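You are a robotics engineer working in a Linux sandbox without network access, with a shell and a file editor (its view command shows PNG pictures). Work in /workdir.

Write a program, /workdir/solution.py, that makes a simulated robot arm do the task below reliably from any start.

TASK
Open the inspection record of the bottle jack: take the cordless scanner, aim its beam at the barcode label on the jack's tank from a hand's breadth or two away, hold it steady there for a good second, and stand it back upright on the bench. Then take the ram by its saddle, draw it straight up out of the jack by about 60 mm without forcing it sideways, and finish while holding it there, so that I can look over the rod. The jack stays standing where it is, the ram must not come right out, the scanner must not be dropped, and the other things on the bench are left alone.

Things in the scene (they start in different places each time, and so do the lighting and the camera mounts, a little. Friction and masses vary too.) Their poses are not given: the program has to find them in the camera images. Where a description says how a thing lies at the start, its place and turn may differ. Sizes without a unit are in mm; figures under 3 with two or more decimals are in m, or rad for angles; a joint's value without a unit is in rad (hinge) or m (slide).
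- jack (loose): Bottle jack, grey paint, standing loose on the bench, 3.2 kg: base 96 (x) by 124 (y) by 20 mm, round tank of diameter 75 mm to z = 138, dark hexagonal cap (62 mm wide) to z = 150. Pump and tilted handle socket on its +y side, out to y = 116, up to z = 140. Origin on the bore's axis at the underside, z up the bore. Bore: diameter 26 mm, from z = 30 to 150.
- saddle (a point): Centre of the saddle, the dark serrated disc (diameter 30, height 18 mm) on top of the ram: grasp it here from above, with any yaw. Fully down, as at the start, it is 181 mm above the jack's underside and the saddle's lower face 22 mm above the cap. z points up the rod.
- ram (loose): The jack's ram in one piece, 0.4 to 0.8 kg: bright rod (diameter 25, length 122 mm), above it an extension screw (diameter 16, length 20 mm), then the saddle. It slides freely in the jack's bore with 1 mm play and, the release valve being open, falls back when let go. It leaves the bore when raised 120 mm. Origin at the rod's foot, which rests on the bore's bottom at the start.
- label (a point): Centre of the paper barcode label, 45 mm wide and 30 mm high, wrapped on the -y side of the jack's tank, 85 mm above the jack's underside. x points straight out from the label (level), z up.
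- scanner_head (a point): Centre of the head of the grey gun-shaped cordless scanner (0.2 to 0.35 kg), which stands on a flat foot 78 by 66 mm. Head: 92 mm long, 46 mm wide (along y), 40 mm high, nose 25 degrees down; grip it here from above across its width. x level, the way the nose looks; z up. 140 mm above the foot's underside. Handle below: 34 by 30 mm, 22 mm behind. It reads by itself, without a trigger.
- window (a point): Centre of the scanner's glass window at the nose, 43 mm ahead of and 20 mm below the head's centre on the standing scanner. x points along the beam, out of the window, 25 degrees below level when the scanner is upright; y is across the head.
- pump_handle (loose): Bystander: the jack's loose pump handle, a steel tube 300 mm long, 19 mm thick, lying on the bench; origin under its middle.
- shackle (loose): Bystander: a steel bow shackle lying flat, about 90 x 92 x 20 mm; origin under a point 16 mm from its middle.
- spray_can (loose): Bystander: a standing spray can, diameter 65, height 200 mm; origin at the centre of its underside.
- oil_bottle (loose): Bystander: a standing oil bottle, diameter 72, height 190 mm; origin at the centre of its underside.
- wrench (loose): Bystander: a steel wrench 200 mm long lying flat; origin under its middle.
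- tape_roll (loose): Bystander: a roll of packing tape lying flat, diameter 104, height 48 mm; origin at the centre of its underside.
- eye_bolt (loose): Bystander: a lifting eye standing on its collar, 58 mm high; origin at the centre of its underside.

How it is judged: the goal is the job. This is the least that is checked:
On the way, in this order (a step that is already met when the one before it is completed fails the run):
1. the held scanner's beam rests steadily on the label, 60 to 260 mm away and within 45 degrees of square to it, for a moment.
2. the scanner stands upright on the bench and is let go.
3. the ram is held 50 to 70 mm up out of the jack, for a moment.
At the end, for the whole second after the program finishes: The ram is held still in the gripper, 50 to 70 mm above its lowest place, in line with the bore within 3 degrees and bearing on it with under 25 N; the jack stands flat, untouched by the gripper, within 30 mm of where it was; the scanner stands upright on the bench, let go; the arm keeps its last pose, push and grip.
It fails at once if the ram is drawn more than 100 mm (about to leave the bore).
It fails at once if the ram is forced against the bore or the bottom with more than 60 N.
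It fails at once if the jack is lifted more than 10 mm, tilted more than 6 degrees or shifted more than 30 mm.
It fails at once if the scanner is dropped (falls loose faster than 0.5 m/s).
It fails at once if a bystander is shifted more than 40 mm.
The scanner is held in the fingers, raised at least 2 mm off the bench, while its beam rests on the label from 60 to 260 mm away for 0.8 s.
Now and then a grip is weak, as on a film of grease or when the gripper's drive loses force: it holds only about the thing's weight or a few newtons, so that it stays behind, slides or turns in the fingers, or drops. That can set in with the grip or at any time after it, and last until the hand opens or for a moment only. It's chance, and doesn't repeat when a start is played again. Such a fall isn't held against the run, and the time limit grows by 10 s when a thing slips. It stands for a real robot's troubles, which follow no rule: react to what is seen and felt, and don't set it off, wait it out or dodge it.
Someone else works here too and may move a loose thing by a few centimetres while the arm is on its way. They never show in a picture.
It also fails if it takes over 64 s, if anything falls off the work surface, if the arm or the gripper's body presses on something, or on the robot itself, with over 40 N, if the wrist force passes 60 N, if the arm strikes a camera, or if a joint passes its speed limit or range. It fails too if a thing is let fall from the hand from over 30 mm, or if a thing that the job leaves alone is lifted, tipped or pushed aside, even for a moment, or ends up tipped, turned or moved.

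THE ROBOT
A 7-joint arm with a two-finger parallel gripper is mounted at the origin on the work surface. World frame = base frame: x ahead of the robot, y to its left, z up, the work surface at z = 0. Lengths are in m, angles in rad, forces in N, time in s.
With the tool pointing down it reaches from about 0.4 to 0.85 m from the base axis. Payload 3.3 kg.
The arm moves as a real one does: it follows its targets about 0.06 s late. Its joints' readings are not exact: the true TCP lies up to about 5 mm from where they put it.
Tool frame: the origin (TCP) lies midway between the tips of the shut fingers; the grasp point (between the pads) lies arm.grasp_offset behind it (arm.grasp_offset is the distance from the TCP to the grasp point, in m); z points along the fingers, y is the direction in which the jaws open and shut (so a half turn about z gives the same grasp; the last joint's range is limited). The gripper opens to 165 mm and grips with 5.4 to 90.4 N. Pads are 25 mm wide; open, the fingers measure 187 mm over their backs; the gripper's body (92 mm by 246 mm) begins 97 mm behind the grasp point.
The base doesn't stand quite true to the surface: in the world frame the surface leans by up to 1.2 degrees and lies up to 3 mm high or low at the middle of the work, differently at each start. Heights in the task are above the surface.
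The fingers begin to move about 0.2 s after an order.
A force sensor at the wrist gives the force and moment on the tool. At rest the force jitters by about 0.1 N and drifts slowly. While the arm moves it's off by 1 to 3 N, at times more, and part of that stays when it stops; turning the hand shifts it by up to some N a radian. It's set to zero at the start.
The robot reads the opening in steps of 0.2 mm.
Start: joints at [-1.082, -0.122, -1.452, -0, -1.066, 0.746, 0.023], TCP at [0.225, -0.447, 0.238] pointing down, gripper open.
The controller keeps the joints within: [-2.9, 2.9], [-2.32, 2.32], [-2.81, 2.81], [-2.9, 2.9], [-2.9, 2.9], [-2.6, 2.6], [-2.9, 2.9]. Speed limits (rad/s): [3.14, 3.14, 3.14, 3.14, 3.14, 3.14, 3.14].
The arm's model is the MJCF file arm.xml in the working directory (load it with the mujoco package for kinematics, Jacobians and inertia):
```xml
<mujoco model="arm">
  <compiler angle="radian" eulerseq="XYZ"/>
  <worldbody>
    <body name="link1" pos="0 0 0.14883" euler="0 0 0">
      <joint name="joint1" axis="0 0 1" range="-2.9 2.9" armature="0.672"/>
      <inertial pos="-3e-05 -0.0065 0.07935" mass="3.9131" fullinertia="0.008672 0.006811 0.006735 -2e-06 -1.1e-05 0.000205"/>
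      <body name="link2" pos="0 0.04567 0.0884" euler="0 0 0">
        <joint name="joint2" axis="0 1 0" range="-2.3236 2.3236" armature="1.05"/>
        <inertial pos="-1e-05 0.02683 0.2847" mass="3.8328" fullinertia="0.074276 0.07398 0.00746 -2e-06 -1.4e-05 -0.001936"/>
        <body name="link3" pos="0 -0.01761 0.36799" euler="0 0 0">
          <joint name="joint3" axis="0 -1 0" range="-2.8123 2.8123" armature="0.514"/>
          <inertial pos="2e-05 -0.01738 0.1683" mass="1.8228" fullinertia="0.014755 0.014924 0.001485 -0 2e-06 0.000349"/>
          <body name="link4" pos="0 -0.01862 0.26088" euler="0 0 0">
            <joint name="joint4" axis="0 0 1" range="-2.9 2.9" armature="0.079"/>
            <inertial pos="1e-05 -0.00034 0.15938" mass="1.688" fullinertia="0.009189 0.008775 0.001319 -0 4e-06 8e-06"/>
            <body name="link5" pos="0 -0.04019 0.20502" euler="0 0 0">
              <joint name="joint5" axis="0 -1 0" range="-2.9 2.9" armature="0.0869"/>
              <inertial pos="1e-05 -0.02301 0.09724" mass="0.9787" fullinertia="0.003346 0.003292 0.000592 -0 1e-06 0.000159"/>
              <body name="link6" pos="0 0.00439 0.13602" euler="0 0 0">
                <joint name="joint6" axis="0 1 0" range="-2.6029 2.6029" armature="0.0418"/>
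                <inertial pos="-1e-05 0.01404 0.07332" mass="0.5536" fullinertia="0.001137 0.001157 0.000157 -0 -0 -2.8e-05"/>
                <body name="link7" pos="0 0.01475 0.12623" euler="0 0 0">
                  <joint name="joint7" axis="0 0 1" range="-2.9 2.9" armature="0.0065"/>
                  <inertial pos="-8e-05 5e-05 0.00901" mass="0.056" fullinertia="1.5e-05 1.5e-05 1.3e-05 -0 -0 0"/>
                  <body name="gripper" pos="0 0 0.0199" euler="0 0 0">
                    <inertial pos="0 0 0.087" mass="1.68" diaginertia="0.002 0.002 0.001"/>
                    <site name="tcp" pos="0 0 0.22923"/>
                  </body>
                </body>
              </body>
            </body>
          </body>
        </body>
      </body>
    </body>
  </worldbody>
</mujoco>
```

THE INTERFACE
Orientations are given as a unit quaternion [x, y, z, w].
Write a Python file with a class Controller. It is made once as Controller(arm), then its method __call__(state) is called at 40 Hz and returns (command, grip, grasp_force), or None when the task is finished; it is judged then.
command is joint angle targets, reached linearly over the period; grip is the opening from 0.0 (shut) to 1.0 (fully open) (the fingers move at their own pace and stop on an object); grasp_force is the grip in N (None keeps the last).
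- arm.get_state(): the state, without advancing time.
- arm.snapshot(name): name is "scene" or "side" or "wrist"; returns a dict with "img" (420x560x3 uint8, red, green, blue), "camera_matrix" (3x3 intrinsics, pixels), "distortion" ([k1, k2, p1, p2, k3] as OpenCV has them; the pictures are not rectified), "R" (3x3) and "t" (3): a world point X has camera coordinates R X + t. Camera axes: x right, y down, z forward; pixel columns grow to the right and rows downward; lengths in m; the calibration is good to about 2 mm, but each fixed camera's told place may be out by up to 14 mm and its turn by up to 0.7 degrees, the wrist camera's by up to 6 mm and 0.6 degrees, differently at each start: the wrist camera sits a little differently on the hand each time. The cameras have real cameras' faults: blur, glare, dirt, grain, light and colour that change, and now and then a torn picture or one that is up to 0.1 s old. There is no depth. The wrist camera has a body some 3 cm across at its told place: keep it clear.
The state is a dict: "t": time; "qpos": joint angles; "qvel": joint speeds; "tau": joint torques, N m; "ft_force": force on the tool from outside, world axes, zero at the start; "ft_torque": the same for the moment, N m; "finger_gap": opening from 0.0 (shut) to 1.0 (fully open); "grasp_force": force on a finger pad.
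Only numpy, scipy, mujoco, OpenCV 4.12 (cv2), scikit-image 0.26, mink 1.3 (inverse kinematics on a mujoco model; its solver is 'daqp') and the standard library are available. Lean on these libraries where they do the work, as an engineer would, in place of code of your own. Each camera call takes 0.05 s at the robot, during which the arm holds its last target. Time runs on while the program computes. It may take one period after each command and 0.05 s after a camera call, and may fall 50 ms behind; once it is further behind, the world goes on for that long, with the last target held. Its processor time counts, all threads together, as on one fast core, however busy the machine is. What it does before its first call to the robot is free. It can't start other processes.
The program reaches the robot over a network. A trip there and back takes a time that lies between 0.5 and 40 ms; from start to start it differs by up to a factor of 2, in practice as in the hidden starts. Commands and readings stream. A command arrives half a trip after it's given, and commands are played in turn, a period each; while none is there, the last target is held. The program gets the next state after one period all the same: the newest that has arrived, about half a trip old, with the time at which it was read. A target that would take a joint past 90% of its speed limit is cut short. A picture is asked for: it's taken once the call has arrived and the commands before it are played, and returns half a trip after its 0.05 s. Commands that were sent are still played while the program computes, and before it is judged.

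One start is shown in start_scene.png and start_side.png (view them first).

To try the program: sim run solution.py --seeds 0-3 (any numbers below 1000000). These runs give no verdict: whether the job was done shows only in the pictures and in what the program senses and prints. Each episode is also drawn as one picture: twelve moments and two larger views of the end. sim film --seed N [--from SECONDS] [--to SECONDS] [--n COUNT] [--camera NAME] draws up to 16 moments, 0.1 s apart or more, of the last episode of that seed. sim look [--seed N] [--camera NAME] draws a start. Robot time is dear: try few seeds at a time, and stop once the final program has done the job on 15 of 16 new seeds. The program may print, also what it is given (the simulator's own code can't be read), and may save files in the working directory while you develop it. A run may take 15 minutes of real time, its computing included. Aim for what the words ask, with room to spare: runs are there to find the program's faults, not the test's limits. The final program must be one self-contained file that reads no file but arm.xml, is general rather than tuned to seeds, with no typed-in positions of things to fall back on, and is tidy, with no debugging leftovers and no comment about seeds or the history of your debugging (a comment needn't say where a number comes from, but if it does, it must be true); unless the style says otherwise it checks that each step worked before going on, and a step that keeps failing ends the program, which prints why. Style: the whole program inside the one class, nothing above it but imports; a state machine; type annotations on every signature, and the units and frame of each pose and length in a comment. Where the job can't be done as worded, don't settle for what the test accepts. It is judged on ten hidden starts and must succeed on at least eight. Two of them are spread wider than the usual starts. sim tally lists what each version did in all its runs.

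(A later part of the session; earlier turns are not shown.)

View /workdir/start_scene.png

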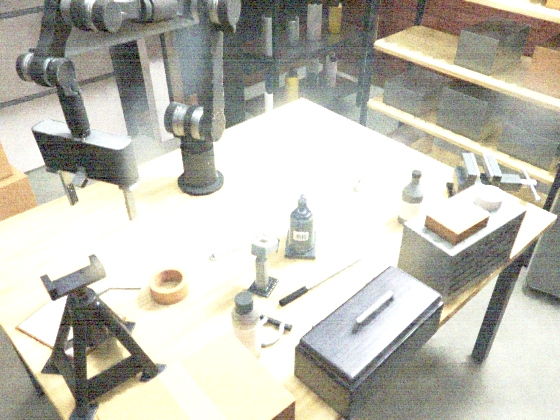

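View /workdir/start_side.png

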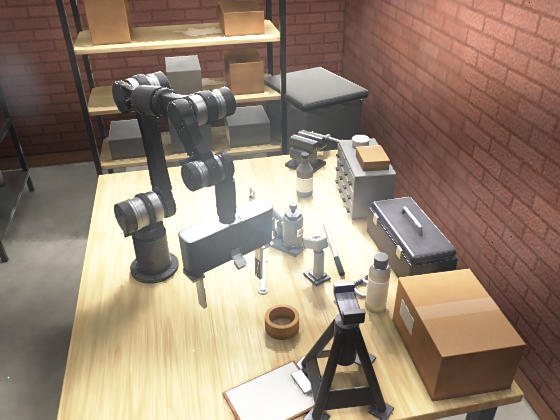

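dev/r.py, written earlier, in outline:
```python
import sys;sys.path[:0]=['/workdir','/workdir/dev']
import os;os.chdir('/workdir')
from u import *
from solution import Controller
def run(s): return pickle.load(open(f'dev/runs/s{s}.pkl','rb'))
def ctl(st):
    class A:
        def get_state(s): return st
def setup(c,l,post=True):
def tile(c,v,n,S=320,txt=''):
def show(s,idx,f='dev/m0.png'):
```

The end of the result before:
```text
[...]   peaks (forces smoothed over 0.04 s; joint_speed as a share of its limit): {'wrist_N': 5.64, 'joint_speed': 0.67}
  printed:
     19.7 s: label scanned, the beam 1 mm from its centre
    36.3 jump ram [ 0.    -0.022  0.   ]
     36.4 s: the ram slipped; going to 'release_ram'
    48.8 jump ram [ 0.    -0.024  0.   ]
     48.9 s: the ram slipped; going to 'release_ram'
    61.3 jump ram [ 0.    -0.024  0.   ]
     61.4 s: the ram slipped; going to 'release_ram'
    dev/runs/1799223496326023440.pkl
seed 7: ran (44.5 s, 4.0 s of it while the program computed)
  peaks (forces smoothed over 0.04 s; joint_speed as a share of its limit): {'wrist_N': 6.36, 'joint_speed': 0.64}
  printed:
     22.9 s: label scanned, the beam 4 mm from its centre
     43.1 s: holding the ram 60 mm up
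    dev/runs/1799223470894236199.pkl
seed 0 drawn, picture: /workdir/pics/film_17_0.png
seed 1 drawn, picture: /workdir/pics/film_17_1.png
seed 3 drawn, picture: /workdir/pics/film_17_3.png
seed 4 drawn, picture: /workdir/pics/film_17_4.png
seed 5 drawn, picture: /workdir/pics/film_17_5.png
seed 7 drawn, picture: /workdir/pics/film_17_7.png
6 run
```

```bash
cd /workdir/dev; python -c "
from r import *
ims=[]
for s in (0,1,3,4,5,7):
    R=run(s);c=ctl(R['L'][0])
    for l in [l for l in R['looks'] if l['names']==('ram',)][:2]:
        V=setup(c,l);c.estimate[30:33]=0;print(s,l['state']['ft_force'],l['state']['finger_gap']*165)
        ims+=[tile(c,v,'ram',txt=str(s)) for v in V]
mont(ims,6,'dev/m0.png');forces(7,10)"; python r.py 7 1
```

View /workdir/dev/m0.png

View /workdir/dev/m1.png

```text
0 [-1.8752 -3.41    0.7103] 29.06771968046478
0 [-1.0325 -3.0811 -7.1838] 29.06771968046478
1 [-0.111  -0.18    0.2215] 29.06771968046478
1 [-0.1807  0.0822 -4.4692] 29.06771968046478
3 [ 0.2699 -0.0853 -0.4303] 29.06771968046478
3 [ 0.0026 -0.051  -7.2384] 29.06771968046478
4 [-0.5808  0.3205  1.6463] 28.8630174291939
4 [ 1.4727  0.8643 -7.3417] 28.8630174291939
5 [-0.9493 -0.2405  0.6895] 29.06771968046478
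5 [ 0.1607  0.0562 -4.2947] 29.06771968046478
7 [-3.9604 -1.3429  2.3439] 29.06771968046478
7 [-1.1366 -0.5048 -6.0842] 29.06771968046478
0 5.7 cpu0.41 _survey jack[0.5234 0.208  0.0183] [0.84 0.92 0.81] scanner[ 0.6264 -0.2981  1.2891] [0.   0.83 0.36] bench [-0.001   0.0039  0.0175] cam [ 0.0033 -0.0028 -0.0001]
1 8.3 cpu0.12 _survey jack[0.5236 0.2089 0.0165] [0.   0.93 0.85] scanner[ 0.6243 -0.2976  1.2905] [0.79 0.83 0.42] bench [-0.0012  0.0054  0.0188] cam [ 0.0036 -0.0022 -0.0001]
2 10.5 cpu0.69 _take_scanner jack[0.5332 0.2007 0.0151] [0.   0.92 0.81] scanner[ 0.6349 -0.3051  1.3054] [0.94 0.83 0.38] bench [-0.0009  0.0135  0.0214] cam [-0.0035  0.0026 -0.0002]
3 12.5 cpu0.07 _take_scanner scanner[ 0.6348 -0.305   1.3053] [0.   0.8  0.34] bench [-0.0009  0.0135  0.0215] cam [-0.0035  0.0026 -0.0002]
4 14.3 cpu0.04 _take_scanner scanner[ 0.6347 -0.3049  1.3044] [0.69 0.4 ] bench [-0.001   0.0135  0.0214] cam [-0.0035  0.0026 -0.0003]
5 16.6 cpu0.11 _take_scanner held[ 0.0002 -0.0003 -0.0011] [0.   0.77 0.36] jack[0.5329 0.2009 0.0154] [0.   0.93 0.87] bench [-0.001   0.0133  0.0215] cam [-0.0036  0.0026 -0.0003]
route 0.0 0.12
6 21.3 cpu0.11 _scan held[ 0.0006  0.0018 -0.0077] [0.   0.93 0.87] jack[0.533  0.2011 0.0145] [0.   0.92 0.76] bench [-0.0016  0.0133  0.0214] cam [-0.0037  0.0026 -0.0008]
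7 22.9 cpu0.11 _scan held[ 0.0007  0.0023 -0.0084] [0.   0.88 0.92] jack[0.5331 0.2013 0.0143] [0.   0.9  0.75] bench [-0.0018  0.0132  0.0214] cam [-0.0037  0.0027 -0.0009]
SAY 22.9 label scanned, the beam 4 mm from its centre
8 27.5 cpu0.05 _return_scanner held[ 0.0003 -0.0006 -0.001 ] [0.   0.8  0.42] bench [-0.0013  0.0132  0.0215] cam [-0.0037  0.0025 -0.0005]
9 31.4 cpu0.06 _release_scanner scanner[ 0.6346 -0.3069  1.2986] [0.73 0.85 0.42] bench [-0.0013  0.0132  0.0219] cam [-0.0035  0.0026 -0.0008]
10 34.4 cpu0.12 _take_ram jack[0.5331 0.2006 0.0208] [0.86 0.92 0.85] scanner[ 0.6349 -0.3073  1.2964] [0.   0.84 0.43] bench [-0.0015  0.0139  0.0217] cam [-0.004   0.0024 -0.0003]
11 36.1 cpu0.07 _take_ram jack[0.5339 0.2017 0.024 ] [0.86 0.93 0.85] bench [-0.0013  0.014   0.0222] cam [-0.0037  0.0024 -0.0004]
12 37.4 cpu0.04 _take_ram jack[0.5336 0.2017 0.0215] [0.93 0.91] bench [-0.0013  0.0141  0.0222] cam [-0.0037  0.0024 -0.0004]
13 39.8 cpu0.02 _take_ram ram[ 0.0001 -0.0006 -0.0005] [0.   0.33 0.22] bench [-0.0012  0.0141  0.0222] cam [-0.0037  0.0024 -0.0003]
14 43.0 cpu0.02 _draw_ram ram[ 0.0002 -0.0002 -0.0013] [0.   0.92 0.56] bench [-0.0013  0.0141  0.0222] cam [-0.0037  0.0024 -0.0003]
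SAY 43.1 holding the ram 60 mm up
0 5.4 cpu0.78 _survey jack[0.444  0.0669 0.7056] [0.92 0.93 0.92] scanner[ 0.6076 -0.2233  1.6355] [0.  0.7 0.8] bench [-0.0028 -0.0129  0.0035] cam [-0.0017 -0.0002  0.0016]
1 7.7 cpu0.12 _survey jack[0.4437 0.0681 0.7028] [0.   0.94 0.9 ] scanner[ 0.6055 -0.2229  1.6295] [0.91 0.74 0.72] bench [-0.0033 -0.0148  0.0062] cam [-0.0011  0.0002  0.0022]
2 9.9 cpu0.27 _take_scanner jack[0.4459 0.0628 0.7003] [0.   0.95 0.93] scanner[ 0.6084 -0.228   1.633 ] [0.95 0.74 0.75] bench [-0.0036 -0.0136  0.0046] cam [-0.005   0.0016  0.0024]
3 11.9 cpu0.05 _take_scanner scanner[ 0.6083 -0.2279  1.6319] [0.   0.67 0.75] bench [-0.0038 -0.0136  0.0047] cam [-0.0051  0.0016  0.0023]
4 13.8 cpu0.04 _take_scanner scanner[ 0.6081 -0.2275  1.6298] [0.61 0.74] bench [-0.0038 -0.0136  0.0048] cam [-0.0051  0.0016  0.0022]
5 16.1 cpu0.12 _take_scanner held[0.0001 0.0009 0.0009] [0.   0.63 0.77] jack[0.4452 0.0624 0.6995] [0.   0.91 0.93] bench [-0.0041 -0.0144  0.0049] cam [-0.0054  0.0016  0.002 ]
route 0.17453292519943295 -0.06
6 19.4 cpu0.10 _scan held[-0.0003  0.0014 -0.0063] [0.   0.72 0.79] jack[0.4449 0.0624 0.6987] [0.   0.   0.96] bench [-0.0043 -0.0146  0.0047] cam [-0.0054  0.0015  0.0019]
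7 21.2 cpu0.11 _scan held[-0.0005  0.0016 -0.0105] [0.   0.71 0.79] jack[0.4448 0.0626 0.6977] [0.   0.   0.94] bench [-0.0044 -0.0145  0.0047] cam [-0.0054  0.0015  0.0018]
SAY 21.2 label scanned, the beam 1 mm from its centre
8 24.0 cpu0.05 _return_scanner held[-0.0004  0.0007 -0.0022] [0.   0.61 0.82] bench [-0.0043 -0.0148  0.0048] cam [-0.0055  0.0014  0.002 ]
9 27.8 cpu0.06 _release_scanner scanner[ 0.6103 -0.2284  1.6175] [0.98 0.73 0.78] bench [-0.0043 -0.0148  0.0052] cam [-0.0053  0.0015  0.0017]
10 30.1 cpu0.16 _take_ram jack[0.4466 0.0645 0.7061] [0.92 0.89 0.97] scanner[ 0.6105 -0.2287  1.6152] [0.   0.77 0.77] bench [-0.0041 -0.0157  0.0057] cam [-0.0056  0.0022  0.0014]
11 31.8 cpu0.07 _take_ram jack[0.4462 0.0641 0.7032] [0.   0.91 0.97] bench [-0.0041 -0.0158  0.0057] cam [-0.0056  0.0023  0.0014]
12 33.4 cpu0.05 _take_ram jack[0.4458 0.0639 0.6997] [0.92 0.97] bench [-0.0041 -0.0159  0.0057] cam [-0.0056  0.0023  0.0014]
JUMP ram [ 0.    -0.024  0.   ]
13 35.7 cpu0.01 _take_ram ram[-0.0016 -0.0266  0.016 ] [0.   0.38 0.41] bench [-0.0039 -0.016   0.0057] cam [-0.0056  0.0022  0.0015]
14 39.0 cpu0.02 _draw_ram ram[-0.0016 -0.0263  0.017 ] [0.   0.3  0.38] bench [-0.004  -0.016   0.0058] cam [-0.0057  0.0022  0.0015]
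SAY 39.1 the ram slipped; going to 'release_ram'
15 42.6 cpu0.13 _take_ram jack[0.4465 0.0645 0.7049] [0.92 0.89 0.99] scanner[ 0.6107 -0.2288  1.6139] [0.   0.77 0.77] bench [-0.0039 -0.0164  0.006 ] cam [-0.0058  0.0025  0.0014]
16 44.3 cpu0.06 _take_ram jack[0.4461 0.0642 0.7022] [0.   0.89 0.97] bench [-0.0039 -0.0165  0.006 ] cam [-0.0058  0.0025  0.0014]
17 45.8 cpu0.05 _take_ram jack[0.4459 0.064  0.6989] [0.92 0.95] bench [-0.004  -0.0166  0.006 ] cam [-0.0058  0.0025  0.0013]
JUMP ram [ 0.    -0.024  0.   ]
18 48.1 cpu0.03 _take_ram ram[-0.0006 -0.0269  0.0114] [0.   0.43 0.41] bench [-0.0038 -0.0166  0.0061] cam [-0.0058  0.0025  0.0015]
19 51.6 cpu0.02 _draw_ram ram[-0.0005 -0.0264  0.012 ] [0.   0.32 0.45] bench [-0.0038 -0.0166  0.0061] cam [-0.0058  0.0025  0.0015]
SAY 51.7 the ram slipped; going to 'release_ram'
20 55.2 cpu0.12 _take_ram jack[0.4464 0.0645 0.7044] [0.91 0.91 0.97] scanner[ 0.6108 -0.2289  1.6132] [0.   0.78 0.78] bench [-0.0038 -0.0168  0.0063] cam [-0.006   0.0026  0.0014]
21 57.1 cpu0.07 _take_ram jack[0.446  0.0643 0.7017] [0.   0.91 0.99] bench [-0.0039 -0.0169  0.0063] cam [-0.006   0.0026  0.0014]
22 58.6 cpu0.05 _take_ram jack[0.4457 0.0641 0.6984] [0.94 0.95] bench [-0.0039 -0.0169  0.0063] cam [-0.006   0.0026  0.0014]
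JUMP ram [ 0.    -0.024  0.   ]
23 61.0 cpu0.02 _take_ram ram[-0.0013 -0.0266  0.017 ] [0.   0.33 0.47] bench [-0.0037 -0.0169  0.0063] cam [-0.006   0.0025  0.0015]
```

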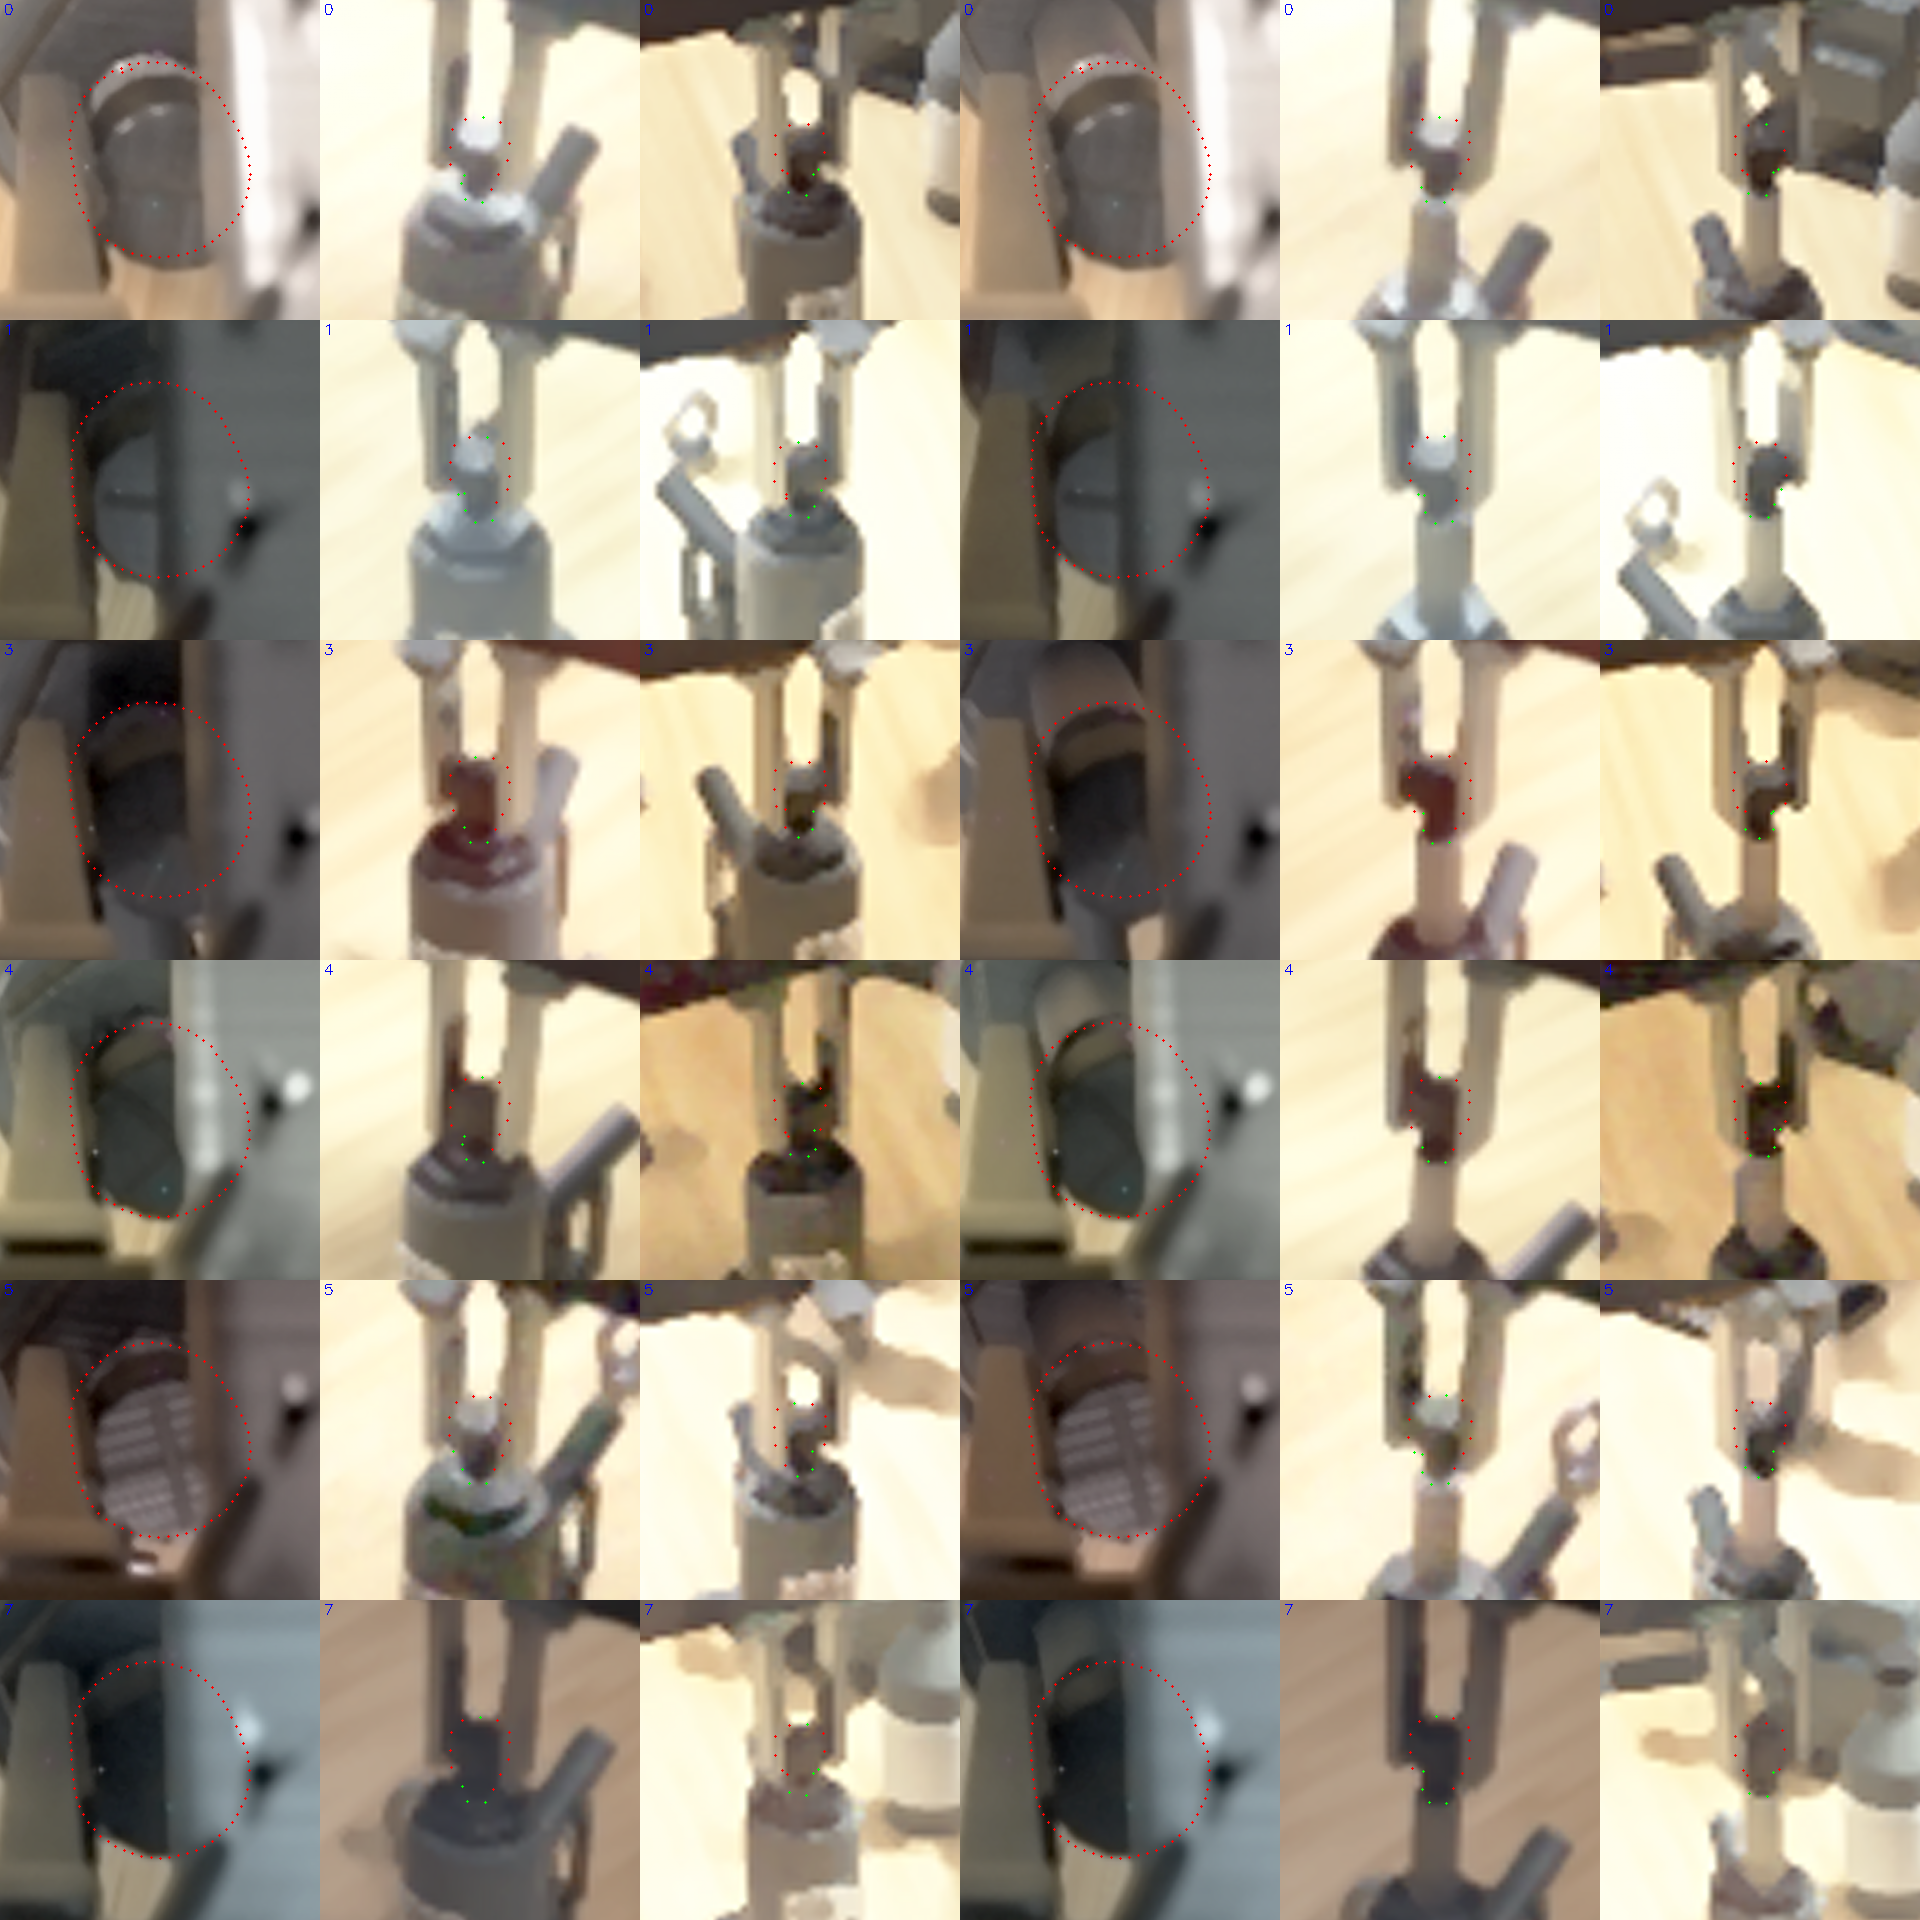

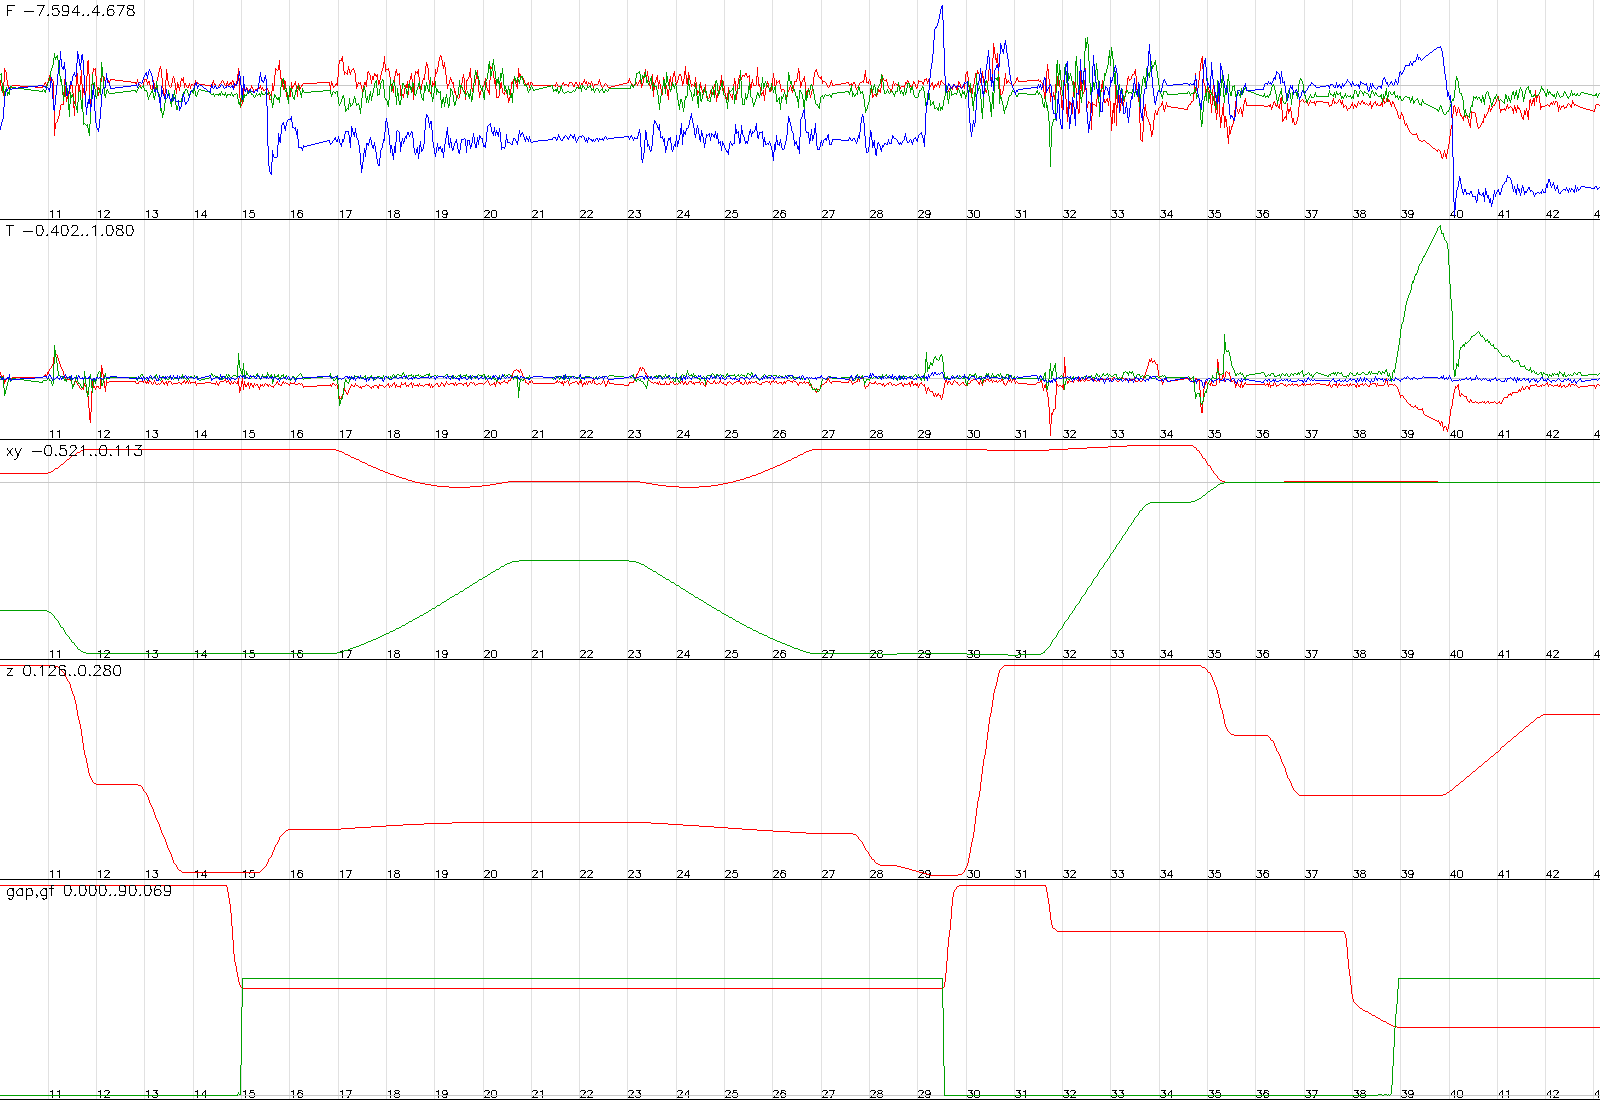

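```bash
cd /workdir/dev; python -c "
from r import *
for s in (0,7,4):
    R=run(s);c=ctl(R['L'][0]);L=R['L'];i0=next(i for i,l in enumerate(L) if l['ph']=='_take_ram' and l['gap']<.039)
    p0=L[i0]['pose'];print(s,p0)
    for l in L[i0:i0+180:7]:
        c.state=l;h=c._to_pose(c._hand());print('%.2f'%l['t'],'gap %.1f gf %4.1f'%(l['finger_gap']*165,l['grasp_force']),'F',(l['ft_force']-l['tare'][:3]).round(1),'T',(l['ft_torque']-l['tare'][3:]).round(2),'cmd',((l['pose']-p0)[:3]*1e3).round(1),'meas',((h-p0)[:5]*1e3).round(1))
"
```

```text
0 [ 0.532   0.1965  0.1821  0.0126 -0.0057  4.9186]
36.28 gap 70.0 gf  0.0 F [0.  0.  0.1] T [ 0.03 -0.01 -0.01] cmd [0. 0. 0.] meas [ 0.1  0.   0.1  0.2 -0.4]
36.46 gap 70.0 gf  0.0 F [ 0.2 -0.   0.2] T [-0.01  0.   -0.  ] cmd [0. 0. 0.] meas [ 0.1  0.   0.1  0.2 -0.4]
36.63 gap 49.7 gf  0.0 F [0.  0.1 0.3] T [ 0.01 -0.    0.01] cmd [0. 0. 0.] meas [-0.1 -0.1  0.1 -0.   0.2]
36.81 gap 37.9 gf  0.0 F [ 0.1 -0.1 -0. ] T [-0.01 -0.01  0.02] cmd [0. 0. 0.] meas [-0.1 -0.1 -0.1 -0.1  0.4]
36.98 gap 35.6 gf  0.0 F [0.2 0.4 0.2] T [ 0.01 -0.01  0.01] cmd [0. 0. 0.] meas [-0.  -0.  -0.  -0.   0.2]
37.16 gap 33.6 gf  0.0 F [-0.   0.2  0.2] T [ 0.01 -0.    0.02] cmd [0. 0. 0.] meas [ 0.  -0.  -0.   0.   0.1]
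37.33 gap 31.7 gf  0.0 F [-0.   0.2  0. ] T [ 0.02  0.02 -0.  ] cmd [0. 0. 0.] meas [ 0.  -0.   0.   0.1  0. ]
37.51 gap 29.7 gf  7.1 F [-0.1 -0.1 -0.2] T [ 0.   -0.04 -0.  ] cmd [0. 0. 0.] meas [-0.7 -0.3 -0.  -0.7  1.9]
37.68 gap 29.1 gf 50.0 F [ 0.1  0.1 -0.1] T [0.   0.01 0.  ] cmd [0. 0. 0.] meas [-0.6 -0.3 -0.  -0.6  1.6]
37.86 gap 29.1 gf 50.0 F [-0.1  0.  -0. ] T [ 0.02  0.01 -0.02] cmd [0. 0. 0.] meas [-0.6 -0.3 -0.  -0.6  1.6]
38.03 gap 29.1 gf 50.0 F [ 0.2  0.2 -0.2] T [0.01 0.02 0.01] cmd [0. 0. 0.] meas [-0.6 -0.3 -0.  -0.6  1.6]
38.45 gap 29.1 gf 50.0 F [-0.7 -0.   0.4] T [-0.07  0.31  0.  ] cmd [-0. -0.  0.] meas [-0.4 -0.2 -0.  -0.4  1.2]
38.62 gap 29.1 gf 50.0 F [-0.8 -0.5 -0.1] T [-0.08  0.39  0.01] cmd [-0.1 -0.   1.6] meas [-0.4 -0.2 -0.  -0.3  1. ]
38.80 gap 29.1 gf 50.0 F [ 0.6  0.2 -8.3] T [ 0.   -0.01 -0.01] cmd [-0.2 -0.1  6.3] meas [-0.6 -0.3  0.3 -0.2  0.8]
38.98 gap 29.1 gf 50.0 F [ 0.5  0.6 -7.1] T [ 0.01 -0.    0.  ] cmd [-0.2 -0.1 11.5] meas [-0.5 -0.2  6.9  0.2 -0.4]
39.15 gap 29.1 gf 50.0 F [-0.   0.7 -7.3] T [-0.01  0.   -0.  ] cmd [-0.3 -0.2 16.7] meas [-0.5 -0.2 13.6  0.3 -0.6]
39.33 gap 29.1 gf 50.0 F [-0.1  0.6 -7.5] T [-0.01 -0.   -0.  ] cmd [-0.3 -0.3 21.8] meas [-0.4 -0.2 18.8  0.1 -0.2]
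39.50 gap 29.1 gf 50.0 F [-0.4  0.2 -7.2] T [0.01 0.01 0.01] cmd [-0.3 -0.3 27. ] meas [-0.4 -0.2 23.8  0.   0. ]
39.67 gap 29.1 gf 50.0 F [ 0.4  0.3 -6.7] T [-0.01  0.01  0.01] cmd [-0.4 -0.4 32.2] meas [-0.5 -0.2 29.  -0.1  0.2]
39.85 gap 29.1 gf 50.0 F [ 0.3 -0.2 -7.1] T [-0.02  0.01 -0.01] cmd [-0.4 -0.5 37.4] meas [-0.5 -0.2 34.1 -0.1  0.2]
40.02 gap 29.1 gf 50.0 F [-0.   0.5 -7.6] T [-0.02  0.    0.01] cmd [-0.4 -0.5 42.6] meas [-0.6 -0.2 39.3 -0.1  0.2]
40.20 gap 29.1 gf 50.0 F [ 0.4  0.3 -6.8] T [ 0.   -0.01  0.01] cmd [-0.5 -0.6 47.8] meas [-0.6 -0.4 44.5 -0.1  0.2]
40.38 gap 29.1 gf 50.0 F [-0.1  0.3 -7. ] T [-0.   -0.01  0.01] cmd [-0.5 -0.7 53. ] meas [-0.5 -0.6 49.7 -0.1  0.1]
40.55 gap 29.1 gf 50.0 F [ 0.7  0.2 -6.9] T [ 0.   -0.01  0.01] cmd [-0.5 -0.7 57.9] meas [-0.5 -0.7 54.9 -0.1  0. ]
40.73 gap 29.1 gf 50.0 F [ 0.3  0.  -6.6] T [ 0.01 -0.01  0.01] cmd [-0.5 -0.8 59.9] meas [-0.5 -0.8 59.2 -0.1 -0.1]
40.90 gap 29.1 gf 50.0 F [ 0.3  0.2 -7. ] T [ 0.02 -0.01  0.  ] cmd [-0.5 -0.8 60. ] meas [-0.7 -0.9 60.  -0.3  0.4]
7 [ 0.5313  0.1977  0.1839  0.0222 -0.014   4.9093]
37.62 gap 70.0 gf  0.0 F [ 0.3 -0.1  0. ] T [0.   0.01 0.01] cmd [0. 0. 0.] meas [ 0.1  0.1  0.1  0.2 -0.4]
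37.79 gap 70.0 gf  0.0 F [-0.1 -0.2 -0.1] T [-0.    0.01 -0.01] cmd [0. 0. 0.] meas [ 0.1  0.1  0.1  0.2 -0.4]
37.97 gap 49.7 gf  0.0 F [-0.2 -0.1  0.2] T [0.02 0.02 0.01] cmd [0. 0. 0.] meas [-0.1  0.   0.1 -0.1  0.2]
38.14 gap 37.9 gf  0.0 F [ 0.1 -0.1  0.1] T [-0.01  0.   -0.01] cmd [0. 0. 0.] meas [-0.1  0.  -0.1 -0.1  0.4]
38.32 gap 35.6 gf  0.0 F [-0.   0.   0.1] T [0.01 0.   0.01] cmd [0. 0. 0.] meas [-0.   0.  -0.  -0.   0.2]
38.49 gap 33.6 gf  0.0 F [ 0.1  0.1 -0.2] T [0.01 0.01 0.03] cmd [0. 0. 0.] meas [-0.   0.  -0.  -0.   0.1]
38.67 gap 31.7 gf  0.0 F [0.3 0.  0.4] T [-0.    0.02 -0.01] cmd [0. 0. 0.] meas [-0.4 -0.1 -0.  -0.4  1. ]
38.84 gap 29.7 gf  7.7 F [ 0.1 -0.   0.1] T [ 0. -0.  0.] cmd [0. 0. 0.] meas [-1.3 -0.5 -0.  -1.3  3.5]
39.02 gap 29.1 gf 50.0 F [-0.9 -0.1  0.8] T [-0.08  0.29 -0.01] cmd [-0.  0.  0.] meas [-1.1 -0.4 -0.  -1.1  3.1]
39.19 gap 29.1 gf 50.0 F [-1.6 -0.2  1.2] T [-0.14  0.57  0.01] cmd [-0.2 -0.   0. ] meas [-1.  -0.3 -0.  -0.9  2.5]
39.37 gap 29.1 gf 50.0 F [-1.9 -0.2  1.8] T [-0.16  0.72  0.01] cmd [-0.3 -0.   0. ] meas [-1.  -0.3 -0.  -0.6  1.8]
39.78 gap 29.1 gf 50.0 F [-2.8 -0.9  2.3] T [-0.25  1.02  0.02] cmd [-0.4 -0.   0. ] meas [-0.8 -0.2 -0.  -0.4  1.2]
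39.96 gap 29.1 gf 50.0 F [-3.2 -1.1  0.2] T [-0.3   0.94  0.02] cmd [-0.9 -0.1  1.6] meas [-0.8 -0.1 -0.  -0.2  0.7]
40.13 gap 29.1 gf 50.0 F [-0.1 -0.1 -7.6] T [-0.05 -0.01  0.  ] cmd [-1.1 -0.3  6.3] meas [-1.1 -0.2  0.2 -0.2  0.7]
40.31 gap 29.1 gf 50.0 F [-1.  -0.5 -6.3] T [-0.07  0.21  0.  ] cmd [-1.2 -0.4 11.5] meas [-1.2 -0.2  6.3  0.1 -0.1]
40.48 gap 29.1 gf 50.0 F [-0.5 -0.6 -6.2] T [-0.11  0.27  0.  ] cmd [-1.3 -0.5 16.7] meas [-1.3 -0.3 13.2  0.3 -0.8]
40.66 gap 29.1 gf 50.0 F [-1.4 -0.2 -6.4] T [-0.12  0.29  0.01] cmd [-1.5 -0.6 21.8] meas [-1.5 -0.3 19.3  0.5 -1.5]
40.83 gap 29.1 gf 50.0 F [-0.4  0.1 -6.4] T [-0.12  0.23 -0.  ] cmd [-1.6 -0.7 27. ] meas [-1.5 -0.4 24.3  0.4 -1.1]
41.01 gap 29.1 gf 50.0 F [ 0.2  0.  -6.2] T [-0.13  0.18 -0.  ] cmd [-1.7 -0.9 32.2] meas [-1.6 -0.4 29.2  0.2 -0.8]
41.18 gap 29.1 gf 50.0 F [-0.4 -0.  -5.6] T [-0.09  0.14  0.01] cmd [-1.8 -1.  37.4] meas [-1.7 -0.5 34.3  0.1 -0.6]
41.36 gap 29.1 gf 50.0 F [-0.6  0.2 -6.2] T [-0.05  0.09  0.  ] cmd [-1.9 -1.1 42.6] meas [-1.7 -0.8 39.4  0.1 -0.6]
41.53 gap 29.1 gf 50.0 F [-0.9  0.2 -5.8] T [-0.01  0.06  0.  ] cmd [-2.  -1.2 47.8] meas [-1.8 -1.  44.6  0.2 -0.5]
41.71 gap 29.1 gf 50.0 F [ 0.3  0.2 -6.2] T [-0.    0.05 -0.01] cmd [-2.  -1.3 52.9] meas [-1.8 -1.2 49.8  0.2 -0.5]
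41.88 gap 29.1 gf 50.0 F [ 0.4  0.1 -6.3] T [-0.01  0.01 -0.  ] cmd [-2.1 -1.4 57.9] meas [-1.9 -1.3 55.   0.2 -0.4]
42.06 gap 29.1 gf 50.0 F [-0.   0.3 -6. ] T [0.02 0.   0.01] cmd [-2.1 -1.5 59.9] meas [-2.  -1.4 59.2  0.1 -0.4]
42.23 gap 29.1 gf 50.0 F [ 0.1 -0.2 -6.1] T [ 0.    0.   -0.01] cmd [-2.1 -1.5 60. ] meas [-2.4 -1.6 60.  -0.3  0.7]
4 [0.4841 0.1363 0.178  0.0038 0.0059 4.9754]
36.85 gap 70.0 gf  0.0 F [-0.1  0.  -0.3] T [-0.01 -0.01  0.02] cmd [0. 0. 0.] meas [ 0.1  0.1  0.1  0.2 -0.5]
37.02 gap 70.0 gf  0.0 F [ 0.   0.1 -0. ] T [ 0.   -0.01 -0.01] cmd [0. 0. 0.] meas [ 0.1  0.1  0.1  0.1 -0.4]
37.20 gap 51.6 gf  0.0 F [-0.   0.2 -0.2] T [ 0.01  0.   -0.01] cmd [0. 0. 0.] meas [-0.   0.   0.1  0.   0. ]
37.38 gap 37.9 gf  0.0 F [ 0.1 -0.1  0. ] T [-0.01 -0.    0.01] cmd [0. 0. 0.] meas [-0.1  0.  -0.1 -0.1  0.3]
37.55 gap 35.8 gf  0.0 F [ 0.  -0.  -0.1] T [-0. -0.  0.] cmd [0. 0. 0.] meas [-0.   0.  -0.  -0.   0.1]
37.73 gap 33.8 gf  0.0 F [-0.2  0.2  0. ] T [ 0.01  0.01 -0.01] cmd [0. 0. 0.] meas [-0.   0.  -0.  -0.   0.1]
37.90 gap 31.7 gf  0.0 F [-0.3 -0.  -0.2] T [ 0.    0.01 -0.01] cmd [0. 0. 0.] meas [-0.1  0.   0.  -0.   0.1]
38.08 gap 29.7 gf  3.9 F [-0.2 -0.1 -0.1] T [-0.   -0.01  0.  ] cmd [0. 0. 0.] meas [-1.1 -0.3 -0.  -0.9  2.9]
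38.25 gap 28.9 gf 50.0 F [-0.3 -0.   0.2] T [-0.03  0.07  0.  ] cmd [0. 0. 0.] meas [-1.  -0.3 -0.  -0.8  2.6]
38.42 gap 28.9 gf 50.0 F [-0.9 -0.3  0.8] T [-0.1   0.34  0.01] cmd [-0.1  0.   0. ] meas [-0.8 -0.2 -0.  -0.6  2.2]
38.60 gap 28.9 gf 50.0 F [-1.4 -0.4  1.2] T [-0.13  0.52  0.  ] cmd [-0.1 -0.   0. ] meas [-0.8 -0.2 -0.  -0.5  1.7]
39.22 gap 28.9 gf 50.0 F [-2.8 -0.7  2.1] T [-0.25  0.94  0.03] cmd [-0.2 -0.   0. ] meas [-0.6 -0.1 -0.  -0.3  1. ]
39.39 gap 28.9 gf 50.0 F [-2.8 -0.7  0.3] T [-0.27  0.98  0.01] cmd [-0.6 -0.1  1.6] meas [-0.6 -0.1 -0.  -0.2  0.7]
39.57 gap 28.9 gf 50.0 F [-0.2 -0.3 -8.4] T [-0.01 -0.03  0.02] cmd [-0.8 -0.1  6.3] meas [-1.  -0.3  0.1 -0.3  1.1]
39.74 gap 28.9 gf 50.0 F [-0.5  0.1 -7.8] T [-0.05  0.06 -0.  ] cmd [-0.8 -0.2 11.5] meas [-0.8 -0.2  6.1  0.2 -0.6]
39.92 gap 28.9 gf 50.0 F [-1.  -0.2 -7.1] T [-0.07  0.16  0.01] cmd [-0.8 -0.2 16.7] meas [-0.8 -0.2 13.1  0.4 -1.3]
40.09 gap 28.9 gf 50.0 F [-0.6  0.  -7. ] T [-0.07  0.13  0.  ] cmd [-0.7 -0.2 21.9] meas [-0.7 -0.1 18.6  0.3 -1.1]
40.27 gap 28.9 gf 50.0 F [-0.3  0.1 -7.3] T [-0.05  0.1   0.01] cmd [-0.7 -0.2 27. ] meas [-0.6 -0.1 23.7  0.2 -0.7]
40.44 gap 28.9 gf 50.0 F [-0.4 -0.1 -6.9] T [-0.05  0.07 -0.01] cmd [-0.7 -0.2 32.2] meas [-0.6 -0.1 28.8  0.1 -0.5]
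40.62 gap 28.9 gf 50.0 F [ 0.  -0.2 -7.4] T [-0.02  0.03  0.  ] cmd [-0.7 -0.3 37.4] meas [-0.5 -0.1 34.   0.1 -0.4]
40.79 gap 28.9 gf 50.0 F [-0.6 -0.2 -7.2] T [-0.02 -0.01  0.01] cmd [-0.6 -0.3 42.6] meas [-0.5 -0.1 39.2  0.1 -0.4]
40.97 gap 28.9 gf 50.0 F [-0.2  0.5 -7. ] T [-0.02 -0.    0.01] cmd [-0.6 -0.3 47.8] meas [-0.6 -0.1 44.3  0.  -0.2]
41.14 gap 28.9 gf 50.0 F [-0.5  0.4 -7.6] T [0.   0.01 0.  ] cmd [-0.6 -0.3 53. ] meas [-0.6 -0.1 49.5 -0.  -0.1]
41.32 gap 28.9 gf 50.0 F [ 0.3  0.2 -7.3] T [-0.02  0.01 -0.  ] cmd [-0.5 -0.3 57.9] meas [-0.6 -0.1 54.7  0.1 -0. ]
41.49 gap 28.9 gf 50.0 F [ 0.1 -0.2 -7.2] T [-0.02 -0.01  0.  ] cmd [-0.5 -0.3 59.9] meas [-0.6 -0.  59.1  0.1 -0.2]
41.67 gap 28.9 gf 50.0 F [-0.4  0.  -7. ] T [-0.02 -0.01  0.02] cmd [-0.5 -0.3 60. ] meas [-1.  -0.2 60.1 -0.2  1. ]
```

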